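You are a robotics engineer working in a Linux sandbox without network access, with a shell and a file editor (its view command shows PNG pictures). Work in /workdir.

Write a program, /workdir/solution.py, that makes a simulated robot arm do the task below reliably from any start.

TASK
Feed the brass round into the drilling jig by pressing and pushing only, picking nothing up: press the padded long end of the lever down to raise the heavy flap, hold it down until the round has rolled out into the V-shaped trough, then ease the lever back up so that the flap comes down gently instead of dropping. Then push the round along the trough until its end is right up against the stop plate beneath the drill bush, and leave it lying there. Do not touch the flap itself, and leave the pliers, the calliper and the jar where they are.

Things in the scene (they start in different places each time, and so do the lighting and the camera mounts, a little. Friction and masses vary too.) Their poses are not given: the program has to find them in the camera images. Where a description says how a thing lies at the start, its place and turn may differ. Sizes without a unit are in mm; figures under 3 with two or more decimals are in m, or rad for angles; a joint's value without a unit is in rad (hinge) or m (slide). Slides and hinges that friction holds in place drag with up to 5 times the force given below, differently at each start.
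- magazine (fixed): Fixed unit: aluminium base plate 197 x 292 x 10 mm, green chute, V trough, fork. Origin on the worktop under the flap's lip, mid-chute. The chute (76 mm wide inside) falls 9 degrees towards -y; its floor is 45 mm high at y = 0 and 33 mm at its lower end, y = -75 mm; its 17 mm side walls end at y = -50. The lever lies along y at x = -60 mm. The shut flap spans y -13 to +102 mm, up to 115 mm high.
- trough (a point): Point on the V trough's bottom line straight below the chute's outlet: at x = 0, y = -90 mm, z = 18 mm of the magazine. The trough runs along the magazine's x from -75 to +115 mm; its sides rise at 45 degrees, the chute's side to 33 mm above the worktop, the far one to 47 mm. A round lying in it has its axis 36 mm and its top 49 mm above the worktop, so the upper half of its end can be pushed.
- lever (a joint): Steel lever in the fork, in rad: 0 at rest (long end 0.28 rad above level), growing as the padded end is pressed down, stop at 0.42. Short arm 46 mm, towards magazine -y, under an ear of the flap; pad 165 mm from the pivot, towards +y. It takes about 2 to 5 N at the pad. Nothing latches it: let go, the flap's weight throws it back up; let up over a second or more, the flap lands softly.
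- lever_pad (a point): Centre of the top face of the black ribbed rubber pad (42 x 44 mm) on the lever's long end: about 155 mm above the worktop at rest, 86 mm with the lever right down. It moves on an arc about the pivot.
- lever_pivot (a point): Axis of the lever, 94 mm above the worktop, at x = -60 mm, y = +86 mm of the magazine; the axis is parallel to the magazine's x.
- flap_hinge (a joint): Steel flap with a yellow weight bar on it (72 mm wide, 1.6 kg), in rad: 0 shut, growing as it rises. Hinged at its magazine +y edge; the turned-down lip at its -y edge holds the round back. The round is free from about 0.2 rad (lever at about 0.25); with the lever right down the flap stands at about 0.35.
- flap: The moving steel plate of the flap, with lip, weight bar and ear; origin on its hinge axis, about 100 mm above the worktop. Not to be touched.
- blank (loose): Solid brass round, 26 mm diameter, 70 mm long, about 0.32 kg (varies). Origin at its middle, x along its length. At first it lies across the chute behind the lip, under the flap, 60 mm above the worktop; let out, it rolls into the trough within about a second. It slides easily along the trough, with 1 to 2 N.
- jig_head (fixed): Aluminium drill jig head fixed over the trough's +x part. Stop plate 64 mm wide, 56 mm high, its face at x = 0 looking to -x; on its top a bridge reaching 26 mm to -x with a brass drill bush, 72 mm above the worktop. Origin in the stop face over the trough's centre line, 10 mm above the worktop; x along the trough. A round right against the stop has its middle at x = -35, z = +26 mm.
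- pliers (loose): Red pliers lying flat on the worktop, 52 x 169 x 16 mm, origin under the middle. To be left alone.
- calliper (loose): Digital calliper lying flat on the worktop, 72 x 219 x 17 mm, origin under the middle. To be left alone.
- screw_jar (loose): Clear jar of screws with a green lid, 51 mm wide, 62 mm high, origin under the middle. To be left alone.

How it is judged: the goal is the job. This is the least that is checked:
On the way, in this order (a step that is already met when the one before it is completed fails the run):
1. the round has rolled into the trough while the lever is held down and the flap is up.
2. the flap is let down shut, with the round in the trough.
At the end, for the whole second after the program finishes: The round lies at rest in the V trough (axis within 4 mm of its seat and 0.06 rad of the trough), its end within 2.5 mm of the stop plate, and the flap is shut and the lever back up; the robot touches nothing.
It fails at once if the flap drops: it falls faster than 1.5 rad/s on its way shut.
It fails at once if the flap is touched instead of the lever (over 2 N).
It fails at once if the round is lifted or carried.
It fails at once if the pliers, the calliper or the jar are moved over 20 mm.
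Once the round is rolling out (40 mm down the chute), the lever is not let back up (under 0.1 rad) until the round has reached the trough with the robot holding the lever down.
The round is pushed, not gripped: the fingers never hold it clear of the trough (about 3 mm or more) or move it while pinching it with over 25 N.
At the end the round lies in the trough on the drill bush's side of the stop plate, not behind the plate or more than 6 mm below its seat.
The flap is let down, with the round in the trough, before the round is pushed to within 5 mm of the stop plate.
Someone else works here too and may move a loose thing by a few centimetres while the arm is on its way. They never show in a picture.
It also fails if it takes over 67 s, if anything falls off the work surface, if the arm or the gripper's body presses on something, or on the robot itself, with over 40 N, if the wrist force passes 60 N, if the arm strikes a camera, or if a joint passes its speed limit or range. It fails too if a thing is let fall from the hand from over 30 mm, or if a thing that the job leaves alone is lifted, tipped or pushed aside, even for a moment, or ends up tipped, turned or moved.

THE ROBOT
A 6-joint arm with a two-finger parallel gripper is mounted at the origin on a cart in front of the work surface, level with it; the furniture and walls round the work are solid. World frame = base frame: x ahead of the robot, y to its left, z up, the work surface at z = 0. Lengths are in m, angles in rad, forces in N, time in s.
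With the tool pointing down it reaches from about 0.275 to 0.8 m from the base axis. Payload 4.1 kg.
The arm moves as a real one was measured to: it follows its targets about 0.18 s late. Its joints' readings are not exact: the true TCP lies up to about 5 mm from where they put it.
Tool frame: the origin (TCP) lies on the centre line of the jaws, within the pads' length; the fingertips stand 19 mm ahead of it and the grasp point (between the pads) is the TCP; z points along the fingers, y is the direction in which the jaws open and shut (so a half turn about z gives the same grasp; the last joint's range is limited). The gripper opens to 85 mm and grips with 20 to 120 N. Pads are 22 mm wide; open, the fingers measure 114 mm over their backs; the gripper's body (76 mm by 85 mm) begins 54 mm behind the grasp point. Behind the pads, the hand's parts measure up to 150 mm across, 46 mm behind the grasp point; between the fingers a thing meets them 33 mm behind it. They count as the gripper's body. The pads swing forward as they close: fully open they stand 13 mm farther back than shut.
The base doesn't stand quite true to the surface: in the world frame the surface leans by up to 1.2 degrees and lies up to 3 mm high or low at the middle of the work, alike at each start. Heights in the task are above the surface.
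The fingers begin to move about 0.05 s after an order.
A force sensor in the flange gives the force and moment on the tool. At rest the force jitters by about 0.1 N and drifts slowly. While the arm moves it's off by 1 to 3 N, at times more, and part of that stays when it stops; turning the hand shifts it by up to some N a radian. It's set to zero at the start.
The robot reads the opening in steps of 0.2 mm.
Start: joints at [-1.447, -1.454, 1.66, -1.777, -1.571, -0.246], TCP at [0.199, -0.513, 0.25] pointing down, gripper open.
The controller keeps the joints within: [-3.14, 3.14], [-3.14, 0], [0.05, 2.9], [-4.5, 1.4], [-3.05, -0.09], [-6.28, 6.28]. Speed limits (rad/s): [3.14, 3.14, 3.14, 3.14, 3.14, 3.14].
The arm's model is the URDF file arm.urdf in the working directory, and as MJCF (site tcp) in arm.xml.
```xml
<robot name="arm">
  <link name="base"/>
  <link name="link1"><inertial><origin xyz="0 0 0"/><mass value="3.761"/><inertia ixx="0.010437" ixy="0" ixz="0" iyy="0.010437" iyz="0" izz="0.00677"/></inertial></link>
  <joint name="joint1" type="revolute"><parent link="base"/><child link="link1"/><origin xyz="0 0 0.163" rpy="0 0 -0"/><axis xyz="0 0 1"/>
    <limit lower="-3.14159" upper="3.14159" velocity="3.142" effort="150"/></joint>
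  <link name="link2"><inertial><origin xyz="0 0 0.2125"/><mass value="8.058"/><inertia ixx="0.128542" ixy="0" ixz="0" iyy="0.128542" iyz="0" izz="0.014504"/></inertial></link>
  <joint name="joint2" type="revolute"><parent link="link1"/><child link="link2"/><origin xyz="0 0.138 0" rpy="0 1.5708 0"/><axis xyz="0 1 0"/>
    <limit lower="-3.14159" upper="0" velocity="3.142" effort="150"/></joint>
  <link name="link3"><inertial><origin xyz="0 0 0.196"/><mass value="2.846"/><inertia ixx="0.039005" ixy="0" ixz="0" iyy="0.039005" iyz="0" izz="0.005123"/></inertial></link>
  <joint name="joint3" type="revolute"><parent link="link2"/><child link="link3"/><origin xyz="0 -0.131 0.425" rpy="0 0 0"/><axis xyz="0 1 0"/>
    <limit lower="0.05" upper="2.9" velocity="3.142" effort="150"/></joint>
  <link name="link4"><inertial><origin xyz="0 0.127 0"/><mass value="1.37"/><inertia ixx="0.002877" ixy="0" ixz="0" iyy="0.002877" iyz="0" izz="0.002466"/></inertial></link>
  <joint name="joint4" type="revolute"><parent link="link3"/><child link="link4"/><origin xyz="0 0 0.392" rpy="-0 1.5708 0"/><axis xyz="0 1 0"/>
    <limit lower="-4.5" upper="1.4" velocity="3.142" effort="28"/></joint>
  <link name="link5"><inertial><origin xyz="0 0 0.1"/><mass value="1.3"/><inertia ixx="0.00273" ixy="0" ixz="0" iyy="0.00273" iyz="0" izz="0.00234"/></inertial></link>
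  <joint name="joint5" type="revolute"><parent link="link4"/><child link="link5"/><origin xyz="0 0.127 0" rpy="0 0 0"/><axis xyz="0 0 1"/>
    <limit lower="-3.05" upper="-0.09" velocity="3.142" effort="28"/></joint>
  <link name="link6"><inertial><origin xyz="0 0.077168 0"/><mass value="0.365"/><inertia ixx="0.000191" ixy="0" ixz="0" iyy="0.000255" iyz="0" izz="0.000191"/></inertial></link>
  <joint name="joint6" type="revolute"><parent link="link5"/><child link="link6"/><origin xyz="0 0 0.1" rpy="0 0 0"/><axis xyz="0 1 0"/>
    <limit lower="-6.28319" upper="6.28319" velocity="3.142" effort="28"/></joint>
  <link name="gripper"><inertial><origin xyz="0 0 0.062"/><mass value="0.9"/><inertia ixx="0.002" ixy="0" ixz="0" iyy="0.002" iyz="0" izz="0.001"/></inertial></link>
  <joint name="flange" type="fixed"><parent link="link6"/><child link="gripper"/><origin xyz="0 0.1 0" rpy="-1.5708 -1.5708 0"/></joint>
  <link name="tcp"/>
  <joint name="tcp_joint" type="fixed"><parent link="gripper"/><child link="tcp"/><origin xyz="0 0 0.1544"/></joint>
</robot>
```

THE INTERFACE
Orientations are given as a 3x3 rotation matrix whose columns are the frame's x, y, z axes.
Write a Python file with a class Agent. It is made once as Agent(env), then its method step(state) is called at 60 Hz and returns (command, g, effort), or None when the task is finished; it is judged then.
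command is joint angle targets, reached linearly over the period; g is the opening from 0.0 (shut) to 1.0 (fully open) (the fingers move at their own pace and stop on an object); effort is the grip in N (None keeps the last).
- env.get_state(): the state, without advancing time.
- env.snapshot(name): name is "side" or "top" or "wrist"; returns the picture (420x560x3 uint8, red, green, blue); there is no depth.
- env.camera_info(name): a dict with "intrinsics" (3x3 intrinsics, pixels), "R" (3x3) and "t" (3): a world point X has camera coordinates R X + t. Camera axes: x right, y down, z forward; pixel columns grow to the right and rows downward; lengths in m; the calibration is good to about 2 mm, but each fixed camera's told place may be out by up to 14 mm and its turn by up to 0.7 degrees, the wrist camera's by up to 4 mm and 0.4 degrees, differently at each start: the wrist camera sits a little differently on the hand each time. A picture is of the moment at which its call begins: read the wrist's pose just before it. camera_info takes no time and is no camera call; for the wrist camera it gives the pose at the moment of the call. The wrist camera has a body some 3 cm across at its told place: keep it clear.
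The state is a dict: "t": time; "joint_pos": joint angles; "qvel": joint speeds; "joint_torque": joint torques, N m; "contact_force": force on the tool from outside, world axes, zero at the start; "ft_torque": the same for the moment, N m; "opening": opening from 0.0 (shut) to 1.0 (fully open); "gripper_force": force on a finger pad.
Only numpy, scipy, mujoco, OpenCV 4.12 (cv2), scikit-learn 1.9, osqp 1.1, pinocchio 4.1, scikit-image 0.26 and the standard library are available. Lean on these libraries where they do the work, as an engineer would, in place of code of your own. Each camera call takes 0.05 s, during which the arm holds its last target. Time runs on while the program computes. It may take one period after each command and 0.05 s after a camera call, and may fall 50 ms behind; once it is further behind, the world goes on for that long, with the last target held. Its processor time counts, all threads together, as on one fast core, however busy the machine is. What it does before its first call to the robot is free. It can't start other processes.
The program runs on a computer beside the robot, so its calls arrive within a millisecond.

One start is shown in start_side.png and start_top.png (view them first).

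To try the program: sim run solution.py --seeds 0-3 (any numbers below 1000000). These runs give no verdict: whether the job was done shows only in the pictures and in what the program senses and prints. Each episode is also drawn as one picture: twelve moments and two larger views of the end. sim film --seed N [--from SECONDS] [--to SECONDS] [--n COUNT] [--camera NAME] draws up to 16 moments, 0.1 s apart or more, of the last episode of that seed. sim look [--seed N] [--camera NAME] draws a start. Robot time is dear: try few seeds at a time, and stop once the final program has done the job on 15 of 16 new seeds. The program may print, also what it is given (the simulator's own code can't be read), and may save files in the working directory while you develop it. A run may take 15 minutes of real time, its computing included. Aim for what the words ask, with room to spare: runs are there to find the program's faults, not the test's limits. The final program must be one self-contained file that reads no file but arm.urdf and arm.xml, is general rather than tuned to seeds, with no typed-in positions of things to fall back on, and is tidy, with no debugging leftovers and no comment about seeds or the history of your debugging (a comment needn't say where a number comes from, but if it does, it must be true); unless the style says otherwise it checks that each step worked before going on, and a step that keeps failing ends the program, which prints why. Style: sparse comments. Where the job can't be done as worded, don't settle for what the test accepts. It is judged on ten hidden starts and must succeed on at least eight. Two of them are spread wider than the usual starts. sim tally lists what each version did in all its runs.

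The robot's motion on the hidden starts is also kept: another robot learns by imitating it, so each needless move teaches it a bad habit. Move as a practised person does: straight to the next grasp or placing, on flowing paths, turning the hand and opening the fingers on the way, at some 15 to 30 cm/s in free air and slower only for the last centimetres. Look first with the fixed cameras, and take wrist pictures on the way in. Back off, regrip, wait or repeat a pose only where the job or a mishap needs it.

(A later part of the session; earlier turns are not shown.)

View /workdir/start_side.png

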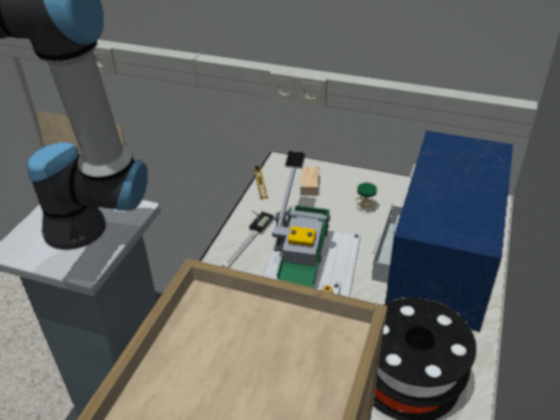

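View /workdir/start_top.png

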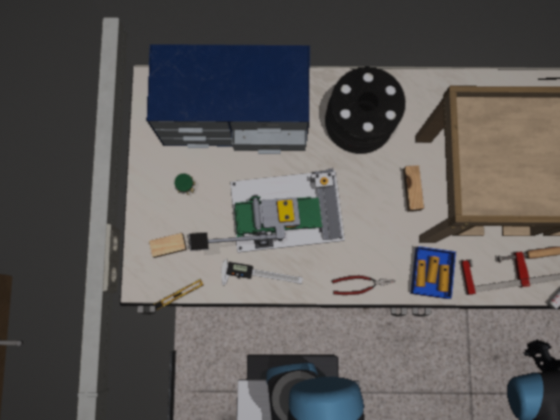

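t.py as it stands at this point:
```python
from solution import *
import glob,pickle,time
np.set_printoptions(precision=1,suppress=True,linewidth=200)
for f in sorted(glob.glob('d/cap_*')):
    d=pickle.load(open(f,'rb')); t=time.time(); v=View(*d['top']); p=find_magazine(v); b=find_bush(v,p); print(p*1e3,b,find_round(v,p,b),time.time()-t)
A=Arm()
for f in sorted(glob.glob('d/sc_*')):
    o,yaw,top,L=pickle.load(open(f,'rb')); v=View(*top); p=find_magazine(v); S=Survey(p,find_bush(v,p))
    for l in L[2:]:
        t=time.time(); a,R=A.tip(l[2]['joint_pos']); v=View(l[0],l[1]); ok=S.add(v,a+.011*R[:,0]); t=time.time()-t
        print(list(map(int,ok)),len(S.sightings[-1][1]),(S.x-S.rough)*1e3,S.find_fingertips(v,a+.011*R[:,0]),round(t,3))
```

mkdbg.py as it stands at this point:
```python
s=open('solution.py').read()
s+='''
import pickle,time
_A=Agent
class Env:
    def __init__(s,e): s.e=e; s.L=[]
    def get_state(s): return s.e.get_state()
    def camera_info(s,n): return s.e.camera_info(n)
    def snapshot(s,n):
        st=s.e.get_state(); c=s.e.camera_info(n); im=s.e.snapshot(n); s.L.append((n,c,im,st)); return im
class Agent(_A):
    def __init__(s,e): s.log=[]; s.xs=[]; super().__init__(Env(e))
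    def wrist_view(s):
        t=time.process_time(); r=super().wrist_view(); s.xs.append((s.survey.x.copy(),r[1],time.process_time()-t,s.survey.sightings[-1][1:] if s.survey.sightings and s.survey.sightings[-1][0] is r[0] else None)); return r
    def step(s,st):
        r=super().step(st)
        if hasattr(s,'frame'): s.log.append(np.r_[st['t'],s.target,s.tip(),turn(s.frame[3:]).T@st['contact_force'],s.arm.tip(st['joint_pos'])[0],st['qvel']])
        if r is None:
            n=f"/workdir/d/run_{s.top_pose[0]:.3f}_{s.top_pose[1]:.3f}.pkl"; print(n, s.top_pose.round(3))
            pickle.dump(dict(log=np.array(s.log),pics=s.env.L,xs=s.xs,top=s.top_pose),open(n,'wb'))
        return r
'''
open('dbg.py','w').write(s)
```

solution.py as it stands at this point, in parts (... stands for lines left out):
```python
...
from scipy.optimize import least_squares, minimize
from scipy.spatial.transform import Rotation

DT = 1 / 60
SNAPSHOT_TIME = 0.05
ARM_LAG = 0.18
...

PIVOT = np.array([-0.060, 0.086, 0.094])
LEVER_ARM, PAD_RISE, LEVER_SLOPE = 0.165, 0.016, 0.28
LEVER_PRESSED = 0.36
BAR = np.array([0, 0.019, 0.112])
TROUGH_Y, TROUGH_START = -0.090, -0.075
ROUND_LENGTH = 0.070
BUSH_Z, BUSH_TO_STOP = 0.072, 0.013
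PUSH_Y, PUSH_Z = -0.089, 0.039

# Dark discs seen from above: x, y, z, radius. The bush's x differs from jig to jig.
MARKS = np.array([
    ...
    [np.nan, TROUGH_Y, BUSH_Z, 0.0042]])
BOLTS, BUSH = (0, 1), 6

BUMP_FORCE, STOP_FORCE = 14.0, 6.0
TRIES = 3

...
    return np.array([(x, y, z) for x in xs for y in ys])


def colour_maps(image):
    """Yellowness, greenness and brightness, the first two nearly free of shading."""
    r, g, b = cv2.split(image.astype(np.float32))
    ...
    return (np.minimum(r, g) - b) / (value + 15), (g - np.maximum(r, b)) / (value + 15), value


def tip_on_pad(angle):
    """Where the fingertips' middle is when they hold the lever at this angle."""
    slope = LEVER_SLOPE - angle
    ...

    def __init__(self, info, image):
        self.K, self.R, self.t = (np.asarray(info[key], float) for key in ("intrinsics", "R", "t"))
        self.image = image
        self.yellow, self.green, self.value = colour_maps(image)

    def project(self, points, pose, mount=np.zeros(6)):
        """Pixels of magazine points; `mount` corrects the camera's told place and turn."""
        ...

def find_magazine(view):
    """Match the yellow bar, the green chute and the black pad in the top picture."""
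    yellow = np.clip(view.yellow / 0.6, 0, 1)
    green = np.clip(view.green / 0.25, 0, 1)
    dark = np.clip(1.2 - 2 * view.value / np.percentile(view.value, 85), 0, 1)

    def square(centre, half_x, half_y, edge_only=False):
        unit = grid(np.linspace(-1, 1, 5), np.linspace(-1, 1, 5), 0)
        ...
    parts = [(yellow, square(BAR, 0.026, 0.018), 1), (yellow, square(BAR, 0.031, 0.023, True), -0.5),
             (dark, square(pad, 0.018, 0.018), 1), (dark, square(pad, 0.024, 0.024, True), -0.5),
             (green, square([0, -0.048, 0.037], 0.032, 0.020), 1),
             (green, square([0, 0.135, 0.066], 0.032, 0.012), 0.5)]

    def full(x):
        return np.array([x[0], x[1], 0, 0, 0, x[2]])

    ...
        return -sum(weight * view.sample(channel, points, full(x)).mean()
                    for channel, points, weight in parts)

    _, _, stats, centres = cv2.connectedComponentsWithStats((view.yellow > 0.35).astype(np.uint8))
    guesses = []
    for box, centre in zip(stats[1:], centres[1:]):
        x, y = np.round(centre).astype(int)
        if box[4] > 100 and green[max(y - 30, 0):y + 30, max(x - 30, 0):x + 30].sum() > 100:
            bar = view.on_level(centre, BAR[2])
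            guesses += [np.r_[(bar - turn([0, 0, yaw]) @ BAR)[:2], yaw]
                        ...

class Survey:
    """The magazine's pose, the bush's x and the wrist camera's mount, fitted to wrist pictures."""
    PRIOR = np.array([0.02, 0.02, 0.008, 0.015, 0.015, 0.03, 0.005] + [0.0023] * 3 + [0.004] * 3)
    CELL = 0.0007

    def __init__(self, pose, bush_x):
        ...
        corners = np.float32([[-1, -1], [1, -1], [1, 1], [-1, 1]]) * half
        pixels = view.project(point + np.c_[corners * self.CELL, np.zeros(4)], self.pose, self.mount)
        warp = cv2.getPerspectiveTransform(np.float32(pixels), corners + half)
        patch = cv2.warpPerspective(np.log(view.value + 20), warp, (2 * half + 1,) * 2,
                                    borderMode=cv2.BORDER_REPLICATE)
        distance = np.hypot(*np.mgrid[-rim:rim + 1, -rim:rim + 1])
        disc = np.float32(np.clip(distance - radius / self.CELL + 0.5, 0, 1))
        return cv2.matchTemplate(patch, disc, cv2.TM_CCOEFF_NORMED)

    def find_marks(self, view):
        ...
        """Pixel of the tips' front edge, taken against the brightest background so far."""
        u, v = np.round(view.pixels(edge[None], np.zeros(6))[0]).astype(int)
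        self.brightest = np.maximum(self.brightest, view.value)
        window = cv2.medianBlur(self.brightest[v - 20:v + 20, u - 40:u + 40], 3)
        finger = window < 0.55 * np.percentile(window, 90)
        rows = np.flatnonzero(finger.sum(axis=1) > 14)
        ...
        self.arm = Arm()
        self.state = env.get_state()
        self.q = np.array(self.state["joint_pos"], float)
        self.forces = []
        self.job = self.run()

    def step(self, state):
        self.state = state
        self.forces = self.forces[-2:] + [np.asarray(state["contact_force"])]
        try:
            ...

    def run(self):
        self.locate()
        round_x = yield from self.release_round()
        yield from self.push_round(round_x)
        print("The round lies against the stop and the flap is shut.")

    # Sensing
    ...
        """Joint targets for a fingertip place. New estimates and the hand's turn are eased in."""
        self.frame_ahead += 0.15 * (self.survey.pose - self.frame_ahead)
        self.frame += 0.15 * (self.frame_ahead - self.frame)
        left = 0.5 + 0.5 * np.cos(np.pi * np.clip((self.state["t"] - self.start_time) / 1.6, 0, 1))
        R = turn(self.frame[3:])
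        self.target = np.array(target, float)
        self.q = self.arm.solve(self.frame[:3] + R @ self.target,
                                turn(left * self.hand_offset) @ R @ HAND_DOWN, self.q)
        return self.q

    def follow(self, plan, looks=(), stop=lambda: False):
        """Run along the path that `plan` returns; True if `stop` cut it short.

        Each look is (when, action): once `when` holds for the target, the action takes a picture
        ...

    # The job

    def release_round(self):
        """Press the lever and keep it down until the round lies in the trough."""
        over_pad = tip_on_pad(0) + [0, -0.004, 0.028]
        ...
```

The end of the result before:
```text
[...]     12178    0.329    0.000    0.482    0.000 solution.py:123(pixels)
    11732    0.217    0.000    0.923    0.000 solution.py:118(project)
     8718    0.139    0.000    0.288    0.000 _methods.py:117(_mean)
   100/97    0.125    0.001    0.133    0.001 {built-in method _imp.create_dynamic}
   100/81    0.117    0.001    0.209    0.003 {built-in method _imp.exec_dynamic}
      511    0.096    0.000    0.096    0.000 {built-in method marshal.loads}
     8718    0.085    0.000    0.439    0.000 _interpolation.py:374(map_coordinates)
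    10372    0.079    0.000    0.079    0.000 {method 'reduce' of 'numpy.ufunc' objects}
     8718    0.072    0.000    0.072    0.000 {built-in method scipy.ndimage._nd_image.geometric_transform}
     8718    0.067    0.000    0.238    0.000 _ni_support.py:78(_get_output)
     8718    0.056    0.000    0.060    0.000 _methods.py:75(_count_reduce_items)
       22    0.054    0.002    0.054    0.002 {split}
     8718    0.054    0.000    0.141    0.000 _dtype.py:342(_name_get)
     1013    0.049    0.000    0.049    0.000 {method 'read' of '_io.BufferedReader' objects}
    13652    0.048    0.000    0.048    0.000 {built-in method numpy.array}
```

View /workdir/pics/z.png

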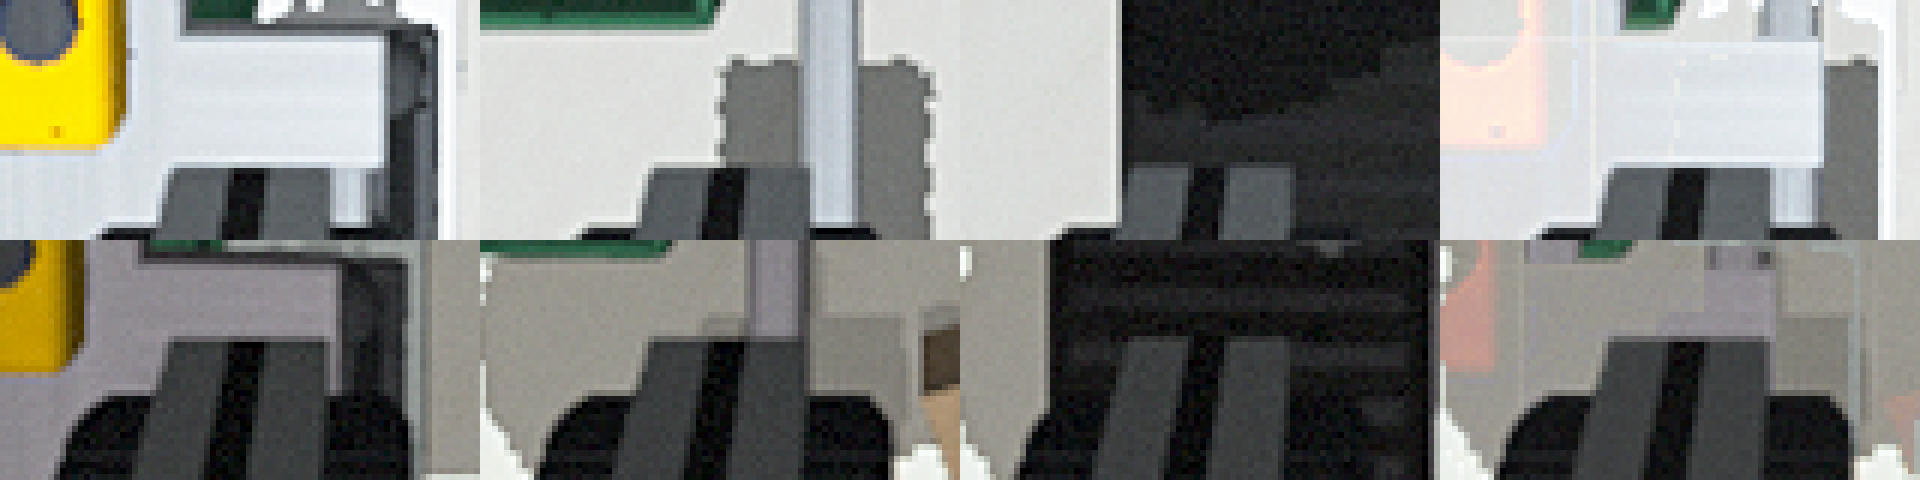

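```bash
cd /workdir; cat > ed.py <<'E'
import re
s=open('solution.py').read()
def sub(a,b):
    global s
    assert s.count(a)==1,a
    s=s.replace(a,b)
def between(a,b,new):
    global s
    i=s.index(a); j=s.index(b,i) if b else len(s)
    s=s[:i]+new+s[j:]
sub("import os\n","import os\nfrom functools import cached_property\n")
between("def colour_maps","def tip_on_pad","")
sub("""        self.image = image
        self.yellow, self.green, self.value = colour_maps(image)
""","""        self.r, self.g, self.b = cv2.split(image)
        self.value = cv2.max(cv2.max(self.r, self.g), self.b).astype(np.float32)

    @cached_property
    def yellow(self):
        return cv2.subtract(cv2.min(self.r, self.g), self.b) / (self.value + 15)

    @cached_property
    def green(self):
        return cv2.subtract(self.g, cv2.max(self.r, self.b)) / (self.value + 15)
""")
sub("""    yellow = np.clip(view.yellow / 0.6, 0, 1)
    green = np.clip(view.green / 0.25, 0, 1)
    dark = np.clip(1.2 - 2 * view.value / np.percentile(view.value, 85), 0, 1)
""","""    bright = np.percentile(view.value[::4, ::4], 85)
    maps = np.clip([view.yellow / 0.6, view.green / 0.25, 1.2 - 2 * view.value / bright], 0, 1)
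    yellow, green, dark = range(3)
""")
between("    def full(x):","    _, _, stats","""    points = np.vstack([p for _, p, _ in parts])
    channels = np.concatenate([[channel] * len(p) for channel, p, _ in parts])
    weights = np.concatenate([[weight / len(p)] * len(p) for _, p, weight in parts])

    def full(x):
        return np.array([x[0], x[1], 0, 0, 0, x[2]])

    def misfit(x):
        u, v = view.project(points, full(x)).T
        return -weights @ map_coordinates(maps, [channels, v, u], order=1)

""")
sub("green[max(y - 30, 0)","maps[green, max(y - 30, 0)")
sub("0.012), 0.5)]\n\n","0.012), 0.5)]\n")
sub("[0.0023] * 3 + [0.004] * 3)","[0.0023] * 3\n                     + [0.004, 0.004, 0.012])")
sub("""np.log(view.value + 20), warp, (2 * half + 1,) * 2,
                                    borderMode=cv2.BORDER_REPLICATE)""","view.value, warp, (2 * half + 1,) * 2, borderMode=cv2.BORDER_REPLICATE)")
sub("cv2.matchTemplate(patch, disc","cv2.matchTemplate(np.log(patch + 20), disc")
between("        window = cv2.medianBlur","    def add(","""        outline = np.ones((11, 39), np.float32)
        outline[6:, 6:-6] = 0
        window = self.brightest[v - 22:v + 22, u - 36:u + 36]
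        _, peak, _, (du, dv) = cv2.minMaxLoc(cv2.matchTemplate(window, outline, cv2.TM_CCOEFF_NORMED))
        return np.array([u - 36 + du + 19, v - 22 + dv + 5.5]) if peak > 0.75 else None

""")
sub("PUSH_Y, PUSH_Z = -0.089, 0.039\n","""PUSH_Y, PUSH_Z = -0.090, 0.040
PUSH_LEAN = 0.26  # leaning towards the chute keeps the camera over the base plate, off the furniture
""")
sub("""def grid(""","""def ease(share):
    return 0.5 - 0.5 * np.cos(np.pi * np.clip(share, 0, 1))


def grid(""")
between("        left = 0.5 +","        return self.q\n\n    def follow","""        self.target = np.array(target, float)
        R = turn(self.frame[3:])
        left = 1 - ease((self.state["t"] - self.start_time) / 1.6)
        lean = self.lean * ease((0.2 - self.target[1]) / 0.27)
        hand = turn(left * self.hand_offset) @ R @ turn([-lean, 0, 0]) @ HAND_DOWN
        self.q = self.arm.solve(self.frame[:3] + R @ self.target, hand, self.q)
""")
sub("        self.forces = []\n","        self.forces = []\n        self.lean = 0.0\n        self.round_x = -ROUND_LENGTH / 2\n        self.round_seen = self.flap_seen_shut = False\n")
sub("""        round_x = yield from self.release_round()
        yield from self.push_round(round_x)
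""","""        yield from self.press_lever()
        yield from self.await_round()
        yield from self.push_round()
""")
between("    def release_round",None,'''    def press_lever(self):
        over_pad = tip_on_pad(0) + [0, -0.004, 0.028]
        legs = [([-0.115, 0.06, 0.215], 0.29), (over_pad + [-0.005, -0.03, 0.012], 0.25), (over_pad, 0.16)]
        legs += [(tip_on_pad(angle), 0.07) for angle in np.linspace(0, LEVER_PRESSED, 8)]
        confirmed = []

        def look():
            confirmed.extend(self.wrist_view()[1])

        def unsure():
            return self.target[1] > 0.21 and len(confirmed) < 4

        looks = [(lambda p, y=y: p[1] > y, look) for y in (0.04, 0.11, 0.17)]
        if not (yield from self.move(legs, 0.5, looks, lambda: self.bumped() or unsure())):
            return
        if unsure():
            raise Failure("the wrist camera does not find the magazine where the top camera does")
        self.target = self.tip() + [0, 0, 0.002]
        if self.target[2] > tip_on_pad(LEVER_FREE)[2]:
            yield from self.move([(self.target + [0, 0, 0.07], 0.04)])
            raise Failure("the hand was blocked before the lever was down")

    def await_round(self):
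        """Hold the lever until the top camera shows the round settled in the trough.

        If it does not come, the lever goes down to its stop. If it still does not show, the arm
        may be hiding it, and the wrist camera decides on the way there.
        """
        for deeper in (False, True):
            if deeper and (yield from self.move([(tip_on_pad(LEVER_STOP), 0.015)], stop=self.bumped)):
                self.target = self.tip() + [0, 0, 0.001]
            last = None
            for _ in range(7):
                yield from self.hold(0.15)
                seen = find_round(self.view("top"), self.top_pose, self.survey.bush_x)
                if seen is not None and last is not None and abs(seen - last) < 0.003:
                    self.round_x = seen
                    return
                last = seen

    def push_round(self):
        """Ease the lever up, come down behind the round and push it against the stop."""
        self.lean = PUSH_LEAN
        arc = [tip_on_pad(angle) for angle in np.linspace(LEVER_PRESSED, 0, 8)]
        way_in = [(point, 0.045) for point in arc[:-1] if point[2] > self.target[2] + 0.001]
        way_in += [(arc[-1] + [0, 0, 0.006], 0.045), (arc[-1] + [0, -0.01, 0.03], 0.14),
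                   ([-0.055, -0.02, 0.165], 0.26)]
        looks = [(lambda p, y=y: p[1] < y, self.inspect) for y in (0.15, 0.06, -0.035)]
        for _ in range(TRIES):
            blocked = yield from self.stroke(way_in, looks)
            reached = self.tip()
            self.target = reached
            yield from self.move([(reached + [-0.008, 0, 0.002], 0.06), (reached + [-0.018, 0, 0.07], 0.18)])
            yield from self.hold(ARM_LAG / 2)
            if not self.flap_seen_shut:
                raise Failure("the flap has not come down")
            self.round_seen = False
            self.inspect()
            felt = blocked and reached[2] < PUSH_Z + 0.004 and abs(reached[0] - self.home_x()) < 0.008
            gap = self.home_x() + TIP_HALF_THICKNESS - self.round_x
            print("DBG", blocked, reached, self.home_x(), self.round_seen, gap)
            if felt and (gap < 0.005 or not self.round_seen):
                return
            way_in, looks = [], []
        raise Failure("the round will not go up to the stop" if self.round_seen
                      else "the round is not in the trough")

    def home_x(self):
        """The fingertips' x with the round against the stop."""
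        return self.survey.bush_x + BUSH_TO_STOP - ROUND_LENGTH - TIP_HALF_THICKNESS

    def inspect(self):
        view, marks = self.wrist_view()
        self.flap_seen_shut |= any(bolt in marks for bolt in BOLTS)
        seen = find_round(view, self.survey.pose, self.survey.bush_x, self.survey.mount)
        if seen is not None:
            self.round_x, self.round_seen = seen, True

    def stroke(self, way_in, looks):
        """Go down behind the round and push; True if something stopped the fingertips."""
        start, unloaded = self.target, self.force()

        def plan():
            behind, home = self.round_x - TIP_HALF_THICKNESS - 0.015, self.home_x()
            legs = [(behind, 0.11, 0.22), (behind, 0.06, 0.15), (behind, PUSH_Z, 0.07),
                    (home - 0.008, PUSH_Z, 0.05), (home + 0.010, PUSH_Z, 0.012)]
            return timed_path(start, way_in + [([x, PUSH_Y, z], speed) for x, z, speed in legs], 0.4)

        def not_ready():
            return self.target[1] < -0.08 and not (self.round_seen and self.flap_seen_shut)

        def stop():
            nonlocal unloaded
            if self.tip()[2] > 0.058:
                unloaded = self.force()
                return self.bumped() or not_ready()
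            near_home = self.tip()[0] > self.home_x() - 0.008
            return np.linalg.norm(self.force() - unloaded) > (STOP_FORCE if near_home else JAM_FORCE)

        return (yield from self.follow(plan, looks, stop))
''')
sub("LEVER_PRESSED = 0.36","LEVER_FREE, LEVER_PRESSED, LEVER_STOP = 0.25, 0.36, 0.42")
sub("BUMP_FORCE, STOP_FORCE = 14.0, 6.0","BUMP_FORCE, JAM_FORCE, STOP_FORCE = 14.0, 9.0, 6.5")
sub("DT = 1 / 60","cv2.setNumThreads(1)\n\nDT = 1 / 60")
open('solution.py','w').write(s)
E
python3 ed.py; python3 t.py; python3 mkdbg.py; sim run dbg.py --seeds 0
cat > pl.py <<'E'
import sys,pickle,numpy as np,cv2,glob,os
import matplotlib; matplotlib.use('Agg'); import matplotlib.pyplot as P
E
python3 pl.py
```

```text
[555.   33.    0.    0.    0.  160.4] 0.06400000000000003 None 0.06943774223327637
[ 603.9   40.3    0.     0.     0.  -151.4] 0.07200000000000004 None 0.05862832069396973
[ 553.4  -68.8    0.     0.     0.  -188.3] 0.07700000000000004 None 0.054715633392333984
[ 572.6 -113.8    0.     0.     0.    41.4] 0.059000000000000025 None 0.05889177322387695
[597.5 107.1   0.    0.    0.  -81.2] 0.05700000000000002 None 0.05568122863769531
[ 558.5  -87.3    0.     0.     0.  -161.3] 0.07000000000000003 None 0.05375838279724121
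[582.4  12.7   0.    0.    0.  -43.8] 0.08200000000000005 None 0.05342435836791992
[602.2  77.1   0.    0.    0.  -91.2] 0.06400000000000003 None 0.06110835075378418
[0, 1, 6] 3 [-7.9  0.2 -1.2  0.4 -0.2 -0.4 -0.4  0.2  0.2  0.1 -0.1  0.2  0.1] [257.  254.5] 0.04
[0, 1, 2, 3] 4 [-7.2 -0.6 -5.2  9.7 11.6 12.8  2.4  0.6  3.6 -0.  -1.9  0.7 15.9] [257.  254.5] 0.046
[2, 3] 2 [-7.  -0.4 -5.8 11.6 12.4 14.3  2.7  0.6  3.6  0.  -2.5  0.7 16.9] [257.  254.5] 0.032
[0, 1, 2, 3] 4 [-7.1 -0.4 -5.8 11.3 11.5 13.3  2.7  0.7  3.6  0.  -2.4  0.3 16.9] [257.  254.5] 0.031
[5, 6] 2 [-7.2 -0.2 -6.  12.4 11.4 12.1  1.6  0.7  3.7  0.  -2.2  0.1 16.5] [257.  254.5] 0.053
[4, 5, 6] 3 [-7.2 -0.2 -5.  10.3  9.6 11.4  1.9  0.6  3.6 -0.  -2.4  0.2 14.7] [257.  254.5] 0.056
[0, 1, 6] 3 [-0.  -0.9 -4.4 -1.2  1.9 -8.7  1.3 -0.1 -1.4  0.5  0.8  0.1  2.4] [256.  243.5] 0.038
[0, 1, 2, 3] 4 [-0.5  1.8 -4.9  5.1 11.1  3.6  3.5  0.6 -1.8  0.6  0.2  0.5 16.8] [257.  242.5] 0.041
[2, 3] 2 [-0.2  2.8 -6.2 12.1 16.1  5.   4.5  0.6 -1.9  0.7 -0.7  0.8 21.1] [257.  242.5] 0.032
[0, 1, 2, 3] 4 [-0.5  2.8 -6.1 11.8 15.5  2.9  4.7  0.7 -1.9  0.7 -0.7  0.4 21. ] [257.  242.5] 0.03
[6] 1 [-0.7  2.7 -6.  11.  15.6  1.5  4.1  0.6 -1.9  0.7 -0.6  0.5 19.6] [257.  242.5] 0.042
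[4, 5, 6] 3 [-0.5  2.7 -5.5 10.9 14.8  1.6  4.5  0.6 -1.9  0.6 -0.5  1.  20. ] [257.  242.5] 0.049
seed 0: ran (13.02 s)
  peaks (forces smoothed over 0.04 s; joint_speed as a share of its limit): {'wrist_N': 13.57, 'joint_speed': 0.33}
  printed:
    DBG True [ 0.00988435 -0.09000719  0.03972445] 0.014017235826718856 True 0.004017235826718757
    The round lies against the stop and the flap is shut.
    /workdir/d/run_0.553_-0.069.pkl [ 0.553 -0.069  0.     0.     0.    -0.188]
seed 0 drawn, picture: /workdir/pics/film_11_0.png
1 run
Traceback (most recent call last):
  File "/workdir/pl.py", line 2, in <module>
    import matplotlib; matplotlib.use('Agg'); import matplotlib.pyplot as P
    ^^^^^^^^^^^^^^^^^
ModuleNotFoundError: No module named 'matplotlib'
```

View /workdir/pics/film_11_0.png

```bash
cd /workdir; cat > pl.py <<'E'
import sys,pickle,numpy as np,cv2,glob,os
from solution import *
np.set_printoptions(precision=1,suppress=True,linewidth=200)
f=sys.argv[1]; D=pickle.load(open(f,'rb')); L=D['log']
v=np.linalg.norm(np.gradient(L[:,10:13],L[:,0],axis=0),axis=1)
for i in range(0,len(L),int(sys.argv[2]) if len(sys.argv)>2 else 6): print(f"{L[i,0]:.2f}",L[i,1:4]*1e3,L[i,4:7]*1e3,L[i,7:10],round(v[i]*1e3))
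print('gaps',[(round(a,2),round(b,3)) for a,b in zip(L[:,0],np.diff(L[:,0])) if b>.02])
T=[];k=0
for n,c,im,st in D['pics']:
    im=im.copy()
    if n=='wrist':
        x,ok,t,sg=D['xs'][k];k+=1; V=View(c,im); print(round(st['t'],2),list(map(int,ok)),x*1e3,round(t,3), None if sg is None else (V.project(Survey.marks(x[6])[sg[0]],x[:6],x[7:])-sg[1]).ravel())
        for p in V.project(np.vstack([Survey.marks(x[6]),[[-.075,-.09,.018],[0,-.09,.018],[.04,-.075,.033],[-.04,-.075,.033],tip_on_pad(0)-[0,0,.003]]]),x[:6],x[7:]): cv2.circle(im,tuple(np.round(p).astype(int)),2,(255,0,255),-1)
    else: im=cv2.resize(im[130:310,190:430],(560,420),interpolation=cv2.INTER_CUBIC)
    T.append(im)
while len(T)%4: T.append(T[0]*0)
cv2.imwrite('pics/z.png',np.vstack([np.hstack(T[i:i+4]) for i in range(0,len(T),4)])[:,:,::-1])
E
python3 pl.py d/run_0.553_-0.069.pkl
```

View /workdir/pics/z.png

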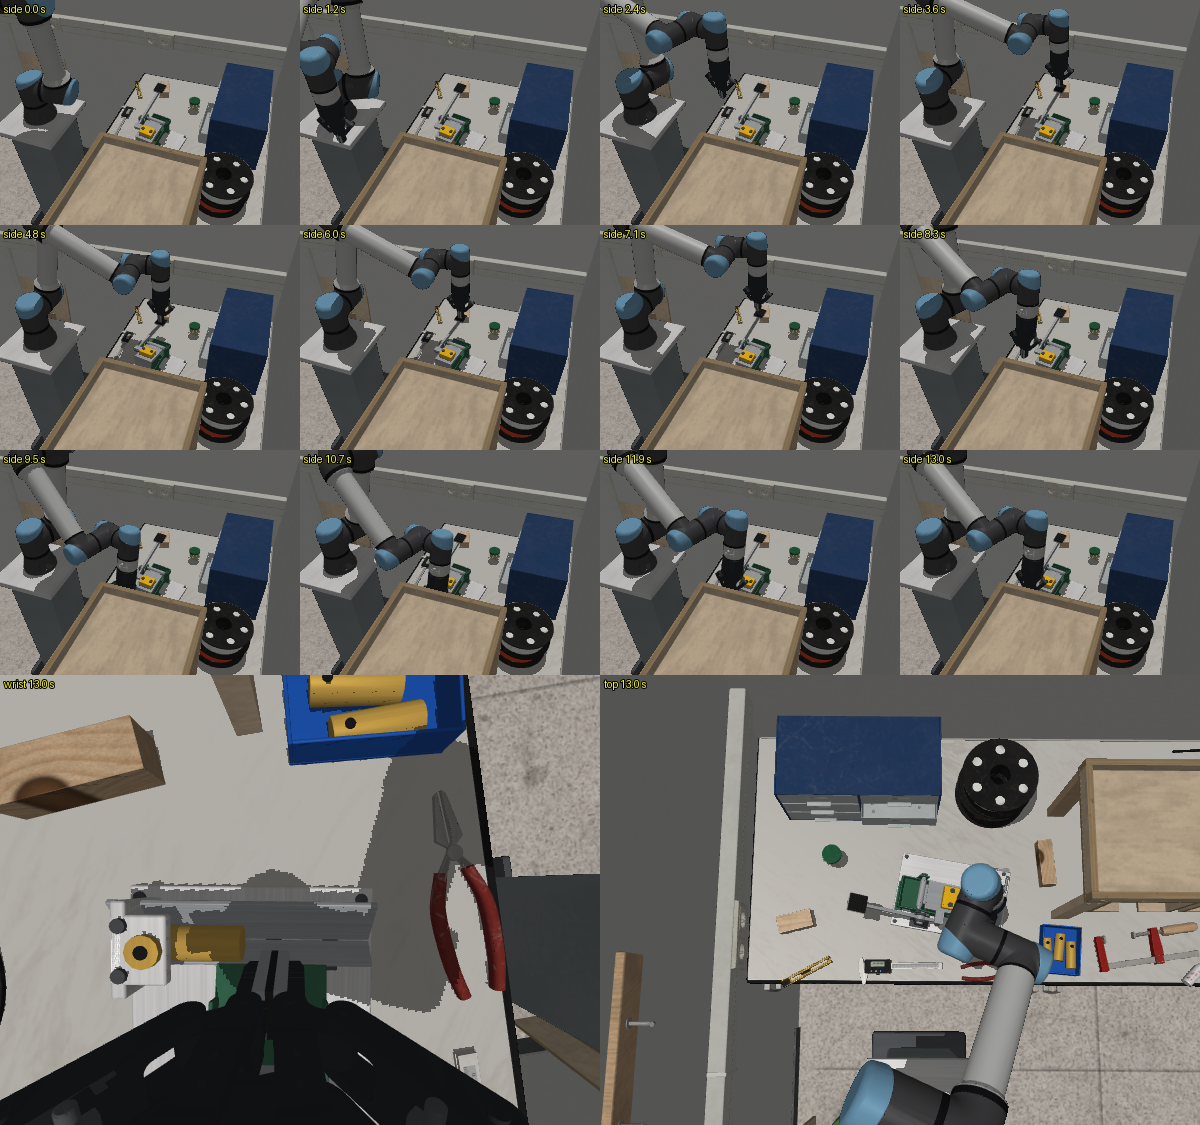

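```text
0.00 [-265.3 -502.5  231.3] [-265.3 -502.5  231.3] [0. 0. 0.] 0
0.15 [-265.1 -501.9  231.3] [-265.3 -502.5  231.3] [-0.   0.1 -0.1] 1
0.25 [-263.6 -496.1  231.1] [-265.2 -502.2  231.3] [-0.1 -0.5 -0.1] 8
0.35 [-259.3 -480.3  230.7] [-264.6 -499.6  231.1] [-0.5 -0.2  0.5] 52
0.45 [-252.7 -455.6  229.9] [-262.2 -491.   230.9] [ 0.  -1.4  0.6] 133
0.55 [-245.3 -427.8  229.1] [-257.5 -474.1  230.5] [-0.1 -0.8 -1.4] 214
0.65 [-237.8 -399.8  228.3] [-251.  -450.8  229.9] [-0.   0.5  0.2] 261
0.75 [-230.3 -371.8  227.5] [-243.7 -424.5  229.3] [-0.5 -1.8  0.9] 280
0.85 [-222.9 -343.8  226.7] [-236.3 -397.1  228.6] [ 2.2 -1.7  0.2] 286
0.95 [-215.4 -315.8  225.9] [-228.8 -369.2  227.8] [ 1.7 -1.8 -0.9] 289
1.05 [-207.9 -287.8  225.1] [-221.2 -341.3  226.9] [ 2.6 -0.6  0.2] 289
1.15 [-200.4 -259.8  224.3] [-213.7 -313.3  226.1] [ 3.9 -0.7 -0.2] 289
1.25 [-192.9 -231.7  223.5] [-206.2 -285.3  225.2] [ 3.3 -1.2  0.1] 289
1.35 [-185.5 -203.7  222.6] [-198.7 -257.4  224.4] [ 3.4 -0.5 -1.7] 289
1.45 [-178.  -175.7  221.8] [-191.2 -229.4  223.5] [ 4.7 -2.8 -0.2] 289
1.55 [-170.5 -147.7  221. ] [-183.7 -201.4  222.7] [ 4.5 -0.9  0.1] 289
1.65 [-163.  -119.7  220.2] [-176.2 -173.5  221.8] [ 5.3 -0.7  0.8] 289
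1.75 [-155.5  -91.7  219.4] [-168.7 -145.5  221. ] [ 5.  -0.9 -0.6] 289
1.85 [-148.   -63.7  218.6] [-161.2 -117.6  220.1] [ 6.1 -1.9 -0.6] 289
1.95 [-140.6  -35.7  217.8] [-153.8  -89.7  219.4] [ 6.7 -1.4 -0.6] 289
2.05 [-133.1   -7.7  217. ] [-146.3  -61.7  218.6] [ 6.7 -1.5  0.1] 288
2.15 [-125.6   20.2  216.1] [-138.9  -33.8  217.8] [ 4.4 -1.2 -0.6] 288
2.25 [-114.1   60.5  214.1] [-131.2   -5.9  217.1] [ 5.6 -1.8  1. ] 288
2.40 [-106.3   85.2  212. ] [-117.7   34.9  216.1] [ 5.3 -2.  -0.8] 273
2.50 [-98.2 109.  209.3] [-108.7   61.6  214.8] [ 4.9 -1.9 -0.4] 263
2.65 [-86.2 144.2 205.3] [-99.1  98.6 212.1] [ 5.4 -2.4  0.3] 234
2.75 [-78.2 167.7 202.5] [-92.4 122.9 210.6] [ 5.5 -0.8 -0.9] 248
2.90 [-67.8 200.3 197.5] [-81. 158. 205.] [ 5.8 -2.9  0.6] 229
3.00 [-63.4 217.7 192.7] [-73.2 180.6 200.6] [ 5.1 -3.4  0.5] 226
3.10 [-61.1 229.6 186.9] [-67.  200.8 196.1] [ 6.  -0.3  0.7] 190
3.20 [-60.2 235.7 180.3] [-63.2 216.8 191.2] [ 5.1 -1.9  0.3] 146
3.30 [-60.  237.9 173.5] [-61.2 227.7 185.5] [ 5.4 -1.5  0. ] 102
3.40 [-60.  239.  166.6] [-60.3 233.9 179.2] [ 4.8 -1.8  0.8] 77
3.50 [-60.  240.3 159.7] [-60.1 237.  172.6] [ 5.3 -0.9  0.1] 68
3.60 [-60. 242. 153.] [-59.9 238.8 165.9] [ 4.7 -1.6 -0.4] 70
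3.70 [-60.  243.9 146.2] [-59.9 240.5 159.1] [ 5.1 -1.8  0.6] 69
3.80 [-60.  245.8 139.5] [-59.8 242.3 152.6] [ 3.7 -1.6  5.8] 65
3.90 [-60.  247.4 132.7] [-59.9 244.4 146.1] [3.  0.  5.7] 69
4.00 [-60.  248.7 125.8] [-59.9 246.3 139.3] [1.4 2.3 6.6] 70
4.10 [-60.  249.8 118.9] [-59.9 247.9 132.5] [2.6 1.7 6.5] 70
4.20 [-60.  250.7 112. ] [-60.  249.3 125.6] [2.3 2.9 7. ] 70
4.30 [-60.  251.3 105.4] [-60.  250.4 118.7] [2.7 1.9 6.2] 70
4.40 [-60.  251.6 100.4] [-60.  251.3 111.9] [1.1 2.8 6.1] 66
4.50 [-60.  251.7  98.1] [-60.1 251.8 105.9] [1.9 2.8 6.2] 53
4.60 [-60.  251.8  97.7] [-60.  252.  101.6] [3. 2. 6.] 32
4.70 [-60.  251.8  97.6] [-60.  252.   99.4] [2.7 0.8 6.2] 14
4.80 [-60.  251.8  97.6] [-59.9 252.   98.5] [3.4 0.1 5.8] 5
4.95 [-60.  251.8  97.6] [-59.9 252.   98.2] [3.3 0.1 6. ] 1
5.10 [-60.  251.8  97.6] [-59.9 252.   98.1] [ 3.2 -0.1  5.9] 0
5.20 [-60.  251.7  98. ] [-59.9 252.   98.1] [ 3.  -0.1  5.8] 0
5.30 [-60.  251.7  99.8] [-59.9 252.   98.2] [3.9 0.2 4.4] 3
5.40 [-60.  251.4 103.7] [-59.9 251.9  98.9] [4.3 0.7 2.3] 15
5.50 [-60.  251.1 108.1] [-59.9 251.8 101.2] [4.7 0.1 2.1] 30
5.60 [-60.  250.7 112.6] [-59.9 251.6 104.8] [4.8 0.5 2.4] 40
5.70 [-60.  250.2 117.1] [-59.9 251.3 108.9] [5.3 0.3 2.4] 43
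5.80 [-60.  249.5 121.5] [-59.8 250.8 113.3] [5.7 0.3 2.1] 44
5.90 [-60.  248.8 126. ] [-59.8 250.2 117.7] [ 6.  -0.9  2.6] 45
6.00 [-60.  248.  130.4] [-59.8 249.6 122.2] [6.6 0.1 2.5] 45
6.10 [-60.  247.  134.8] [-59.7 248.8 126.6] [ 6.3 -0.1  2.1] 45
6.20 [-60.  246.  139.2] [-59.7 247.9 131. ] [ 6.6 -1.3  2.2] 45
6.30 [-60.  244.8 143.5] [-59.7 246.9 135.4] [ 6.3 -2.2  1.9] 45
6.40 [-60.  243.6 147.8] [-59.7 245.8 139.8] [ 6.9 -2.3  1.5] 45
6.50 [-60.  242.6 152.2] [-59.7 244.6 144.1] [ 6.5 -3.   1.5] 45
6.60 [-60.  241.7 156.6] [-59.7 243.4 148.5] [ 6.4 -3.7  1.3] 44
6.70 [-60.  240.5 161.6] [-59.8 242.3 152.8] [ 6.7 -3.5  1.4] 45
6.80 [-60.  237.8 169.4] [-59.9 241.4 157.3] [ 4.7 -1.4 -0.7] 50
6.90 [-60.  231.2 179.5] [-60.  239.7 163.1] [ 4.7 -1.3  0.7] 75
7.00 [-59.7 216.2 185.2] [-59.9 235.8 171.3] [ 5.  -0.4 -0.2] 105
7.10 [-59.3 192.9 184.7] [-59.7 226.8 179.1] [5.2 0.5 1.1] 140
7.20 [-58.7 167.  182.3] [-59.2 210.4 182.9] [ 4.7 -0.2  0.7] 198
7.35 [-58.  128.2 178.7] [-58.3 176.  182.5] [ 6.2 -1.9  1.1] 240
7.45 [-57.4 102.3 176.3] [-57.9 152.  180.7] [ 4.5  0.1 -0.1] 256
7.55 [-56.9  76.4 173.9] [-57.3 126.  178.4] [ 5.9 -0.6 -0.5] 261
7.70 [-56.2  37.6 170.3] [-56.5  86.8 174.7] [ 4.9 -1.5 -1.7] 253
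7.80 [-55.6  11.8 167.8] [-55.7  61.9 172.4] [ 5.4 -0.3 -0.8] 261
7.90 [-55.4 -12.5 163.3] [-55.1  35.7 169.9] [ 5.  -0.  -0.4] 261
8.00 [-55.8 -32.9 153.9] [-54.7  10.3 166.6] [ 4.3 -2.  -1.2] 248
8.15 [-57.  -59.3 134.1] [-54.8 -22.9 156. ] [ 4.2 -2.1 -1.1] 211
8.25 [-57.8 -75.7 120.5] [-55.2 -42.  144.5] [ 5.6 -2.4 -1.6] 223
8.35 [-58.3 -86.6 106.3] [-56.  -59.9 131.6] [ 4.5 -3.4 -1.2] 211
8.45 [-58.5 -89.8  91.6] [-56.9 -74.6 118.2] [ 4.2 -2.6 -1.3] 182
8.55 [-58.5 -90.   76.7] [-57.6 -83.8 104.3] [ 5.3 -2.7 -2.1] 155
8.65 [-58.5 -90.   63.6] [-57.9 -87.8  89.9] [ 5.4 -3.9 -2.6] 146
8.75 [-58.5 -90.   54. ] [-58.2 -89.3  75.9] [ 6.1 -1.6 -1.9] 132
8.85 [-58.4 -90.   46.9] [-58.3 -89.8  63.9] [ 4.5 -1.7 -2.8] 106
8.95 [-56.9 -90.   42. ] [-58.4 -89.9  54.6] [ 3.9 -3.  -2.4] 82
9.05 [-53.2 -90.   40.1] [-57.7 -89.9  47.6] [ 4.4 -2.8 -2.2] 59
9.15 [-48.3 -90.   40. ] [-55.8 -90.   43.1] [ 5.1 -1.9 -2. ] 42
9.25 [-43.3 -90.   40. ] [-52.1 -90.   41.1] [ 4.7 -2.1 -1.8] 43
9.35 [-38.3 -90.   40. ] [-47.6 -90.   40.4] [ 5.4 -1.9 -2.3] 48
9.45 [-33.3 -90.   40. ] [-42.9 -90.   40.1] [ 3.6 -1.8 -1.1] 49
9.55 [-28.3 -90.   40. ] [-37.9 -90.   40. ] [ 3.6 -1.8 -1.5] 50
9.65 [-23.3 -90.   40. ] [-33. -90.  40.] [ 3.9 -2.5 -1. ] 50
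9.75 [-18.3 -90.   40. ] [-28. -90.  40.] [ 3.5 -2.4 -1.5] 50
9.85 [-13.3 -90.   40. ] [-23. -90.  40.] [ 3.7 -1.7 -1.1] 50
9.95 [ -8.3 -90.   40. ] [-18. -90.  40.] [ 3.4 -1.8 -1.8] 50
10.05 [ -3.3 -90.   40. ] [-13. -90.  40.] [ 3.3 -1.3 -2.3] 50
10.15 [  1.6 -90.   40. ] [ -8. -90.  40.] [ 3.9 -1.1 -2.4] 50
10.25 [  5.6 -90.   40. ] [ -3. -90.  40.] [ 3.  -1.9 -1.9] 49
10.35 [  7.9 -90.   40. ] [  1.6 -90.   40. ] [ 3.9 -2.5 -2.3] 41
10.45 [  9.2 -90.   40. ] [  5.  -90.   39.9] [ 3.7 -1.4 -2.5] 28
10.55 [ 10.4 -90.   40. ] [  7.3 -90.   39.9] [ 3.9 -1.7 -2. ] 19
10.65 [ 11.6 -90.   40. ] [  9.  -90.   39.9] [ 4.1 -2.1 -1.8] 14
10.75 [  9.9 -90.   39.7] [  9.9 -90.   39.7] [-4.7 -1.7  1. ] 7
10.85 [  9.4 -90.   39.9] [ 10.1 -90.1  39.6] [-7.7 -1.1  3.7] 4
10.95 [  5.9 -90.   41.1] [  9.6 -90.1  39.7] [-0.6 -1.9  0.4] 8
11.05 [  1.5 -90.   48.6] [  8.1 -90.   40.3] [ 6.  -1.8 -2.5] 30
11.15 [ -1.5 -90.   64.7] [  4.8 -90.   43.8] [ 4.9 -2.1 -3.8] 73
11.25 [ -4.1 -90.   82.5] [  1.3 -90.   53.3] [ 5.1 -1.7 -3. ] 130
11.35 [ -6.6 -90.   99.5] [ -1.4 -90.   67.9] [ 4.6 -2.2 -2.7] 162
11.45 [ -8.  -90.  108.7] [ -3.9 -90.1  84.3] [ 5.3 -2.6 -3.5] 161
11.55 [ -8.1 -90.  109.7] [ -5.9 -90.1  98.1] [ 5.1 -1.9 -1.9] 109
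11.65 [ -8.1 -90.  109.7] [ -7.1 -90.1 105.5] [ 5.3 -2.  -1.3] 46
gaps [(np.float64(0.0), np.float64(0.067)), (np.float64(2.25), np.float64(0.067)), (np.float64(2.53), np.float64(0.067)), (np.float64(2.78), np.float64(0.067)), (np.float64(4.83), np.float64(0.067)), (np.float64(5.03), np.float64(0.067)), (np.float64(7.28), np.float64(0.067)), (np.float64(7.63), np.float64(0.067)), (np.float64(8.03), np.float64(0.067))]
2.25 [0, 1, 5, 6] [ 545.   -69.    -1.7    0.8   -0.1 -191.2   76.7    0.2    0.1    0.1   -0.1    0.2    0.7] 0.054 [ 1.   0.9  2.2  0.7  0.8 -2.4  1.6 -0.3]
2.53 [0, 1] [ 547.7  -71.4   -6.3    2.7   -0.8 -190.7   79.1    0.6    3.6    0.    -2.    -0.     8.1] 0.055 [-0.7 -0.1  0.   0.3]
2.78 [0, 1, 2, 3] [ 546.5  -69.7   -5.1   11.7   11.4 -172.6   80.     0.6    3.6   -0.    -2.5    0.6   16.3] 0.054 [-0.4  0.1  0.   0.1 -0.7 -0.3  0.3 -0.4]
7.28 [2, 3] [ 546.5  -69.4   -5.2   12.5   13.8 -171.4   80.1    0.7    3.6    0.1   -2.5    0.5   17.6] 0.038 [-0.6 -0.1  0.2 -0.5]
7.63 [0, 1, 2] [ 545.7  -69.5   -5.    10.9   13.8 -173.3   80.     0.7    3.7    0.    -1.9   -0.3   14.7] 0.071 [-0.3  0.3 -0.2 -0.5 -0.3 -0.1]
8.03 [0, 6] [ 545.1  -70.2   -3.3    7.    13.  -176.    79.3    0.5    3.7    0.5   -2.1    0.5   13.2] 0.07 [-0.   0.  -0.   0.7]
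11.67 [4, 5, 6] [ 545.8  -69.4   -4.6    9.5    9.6 -173.5   78.5    0.6    3.8   -0.3   -1.     0.3   13.6] 0.067 [ 0.  -0.5  0.1 -0.4 -0.3  0. ]
```

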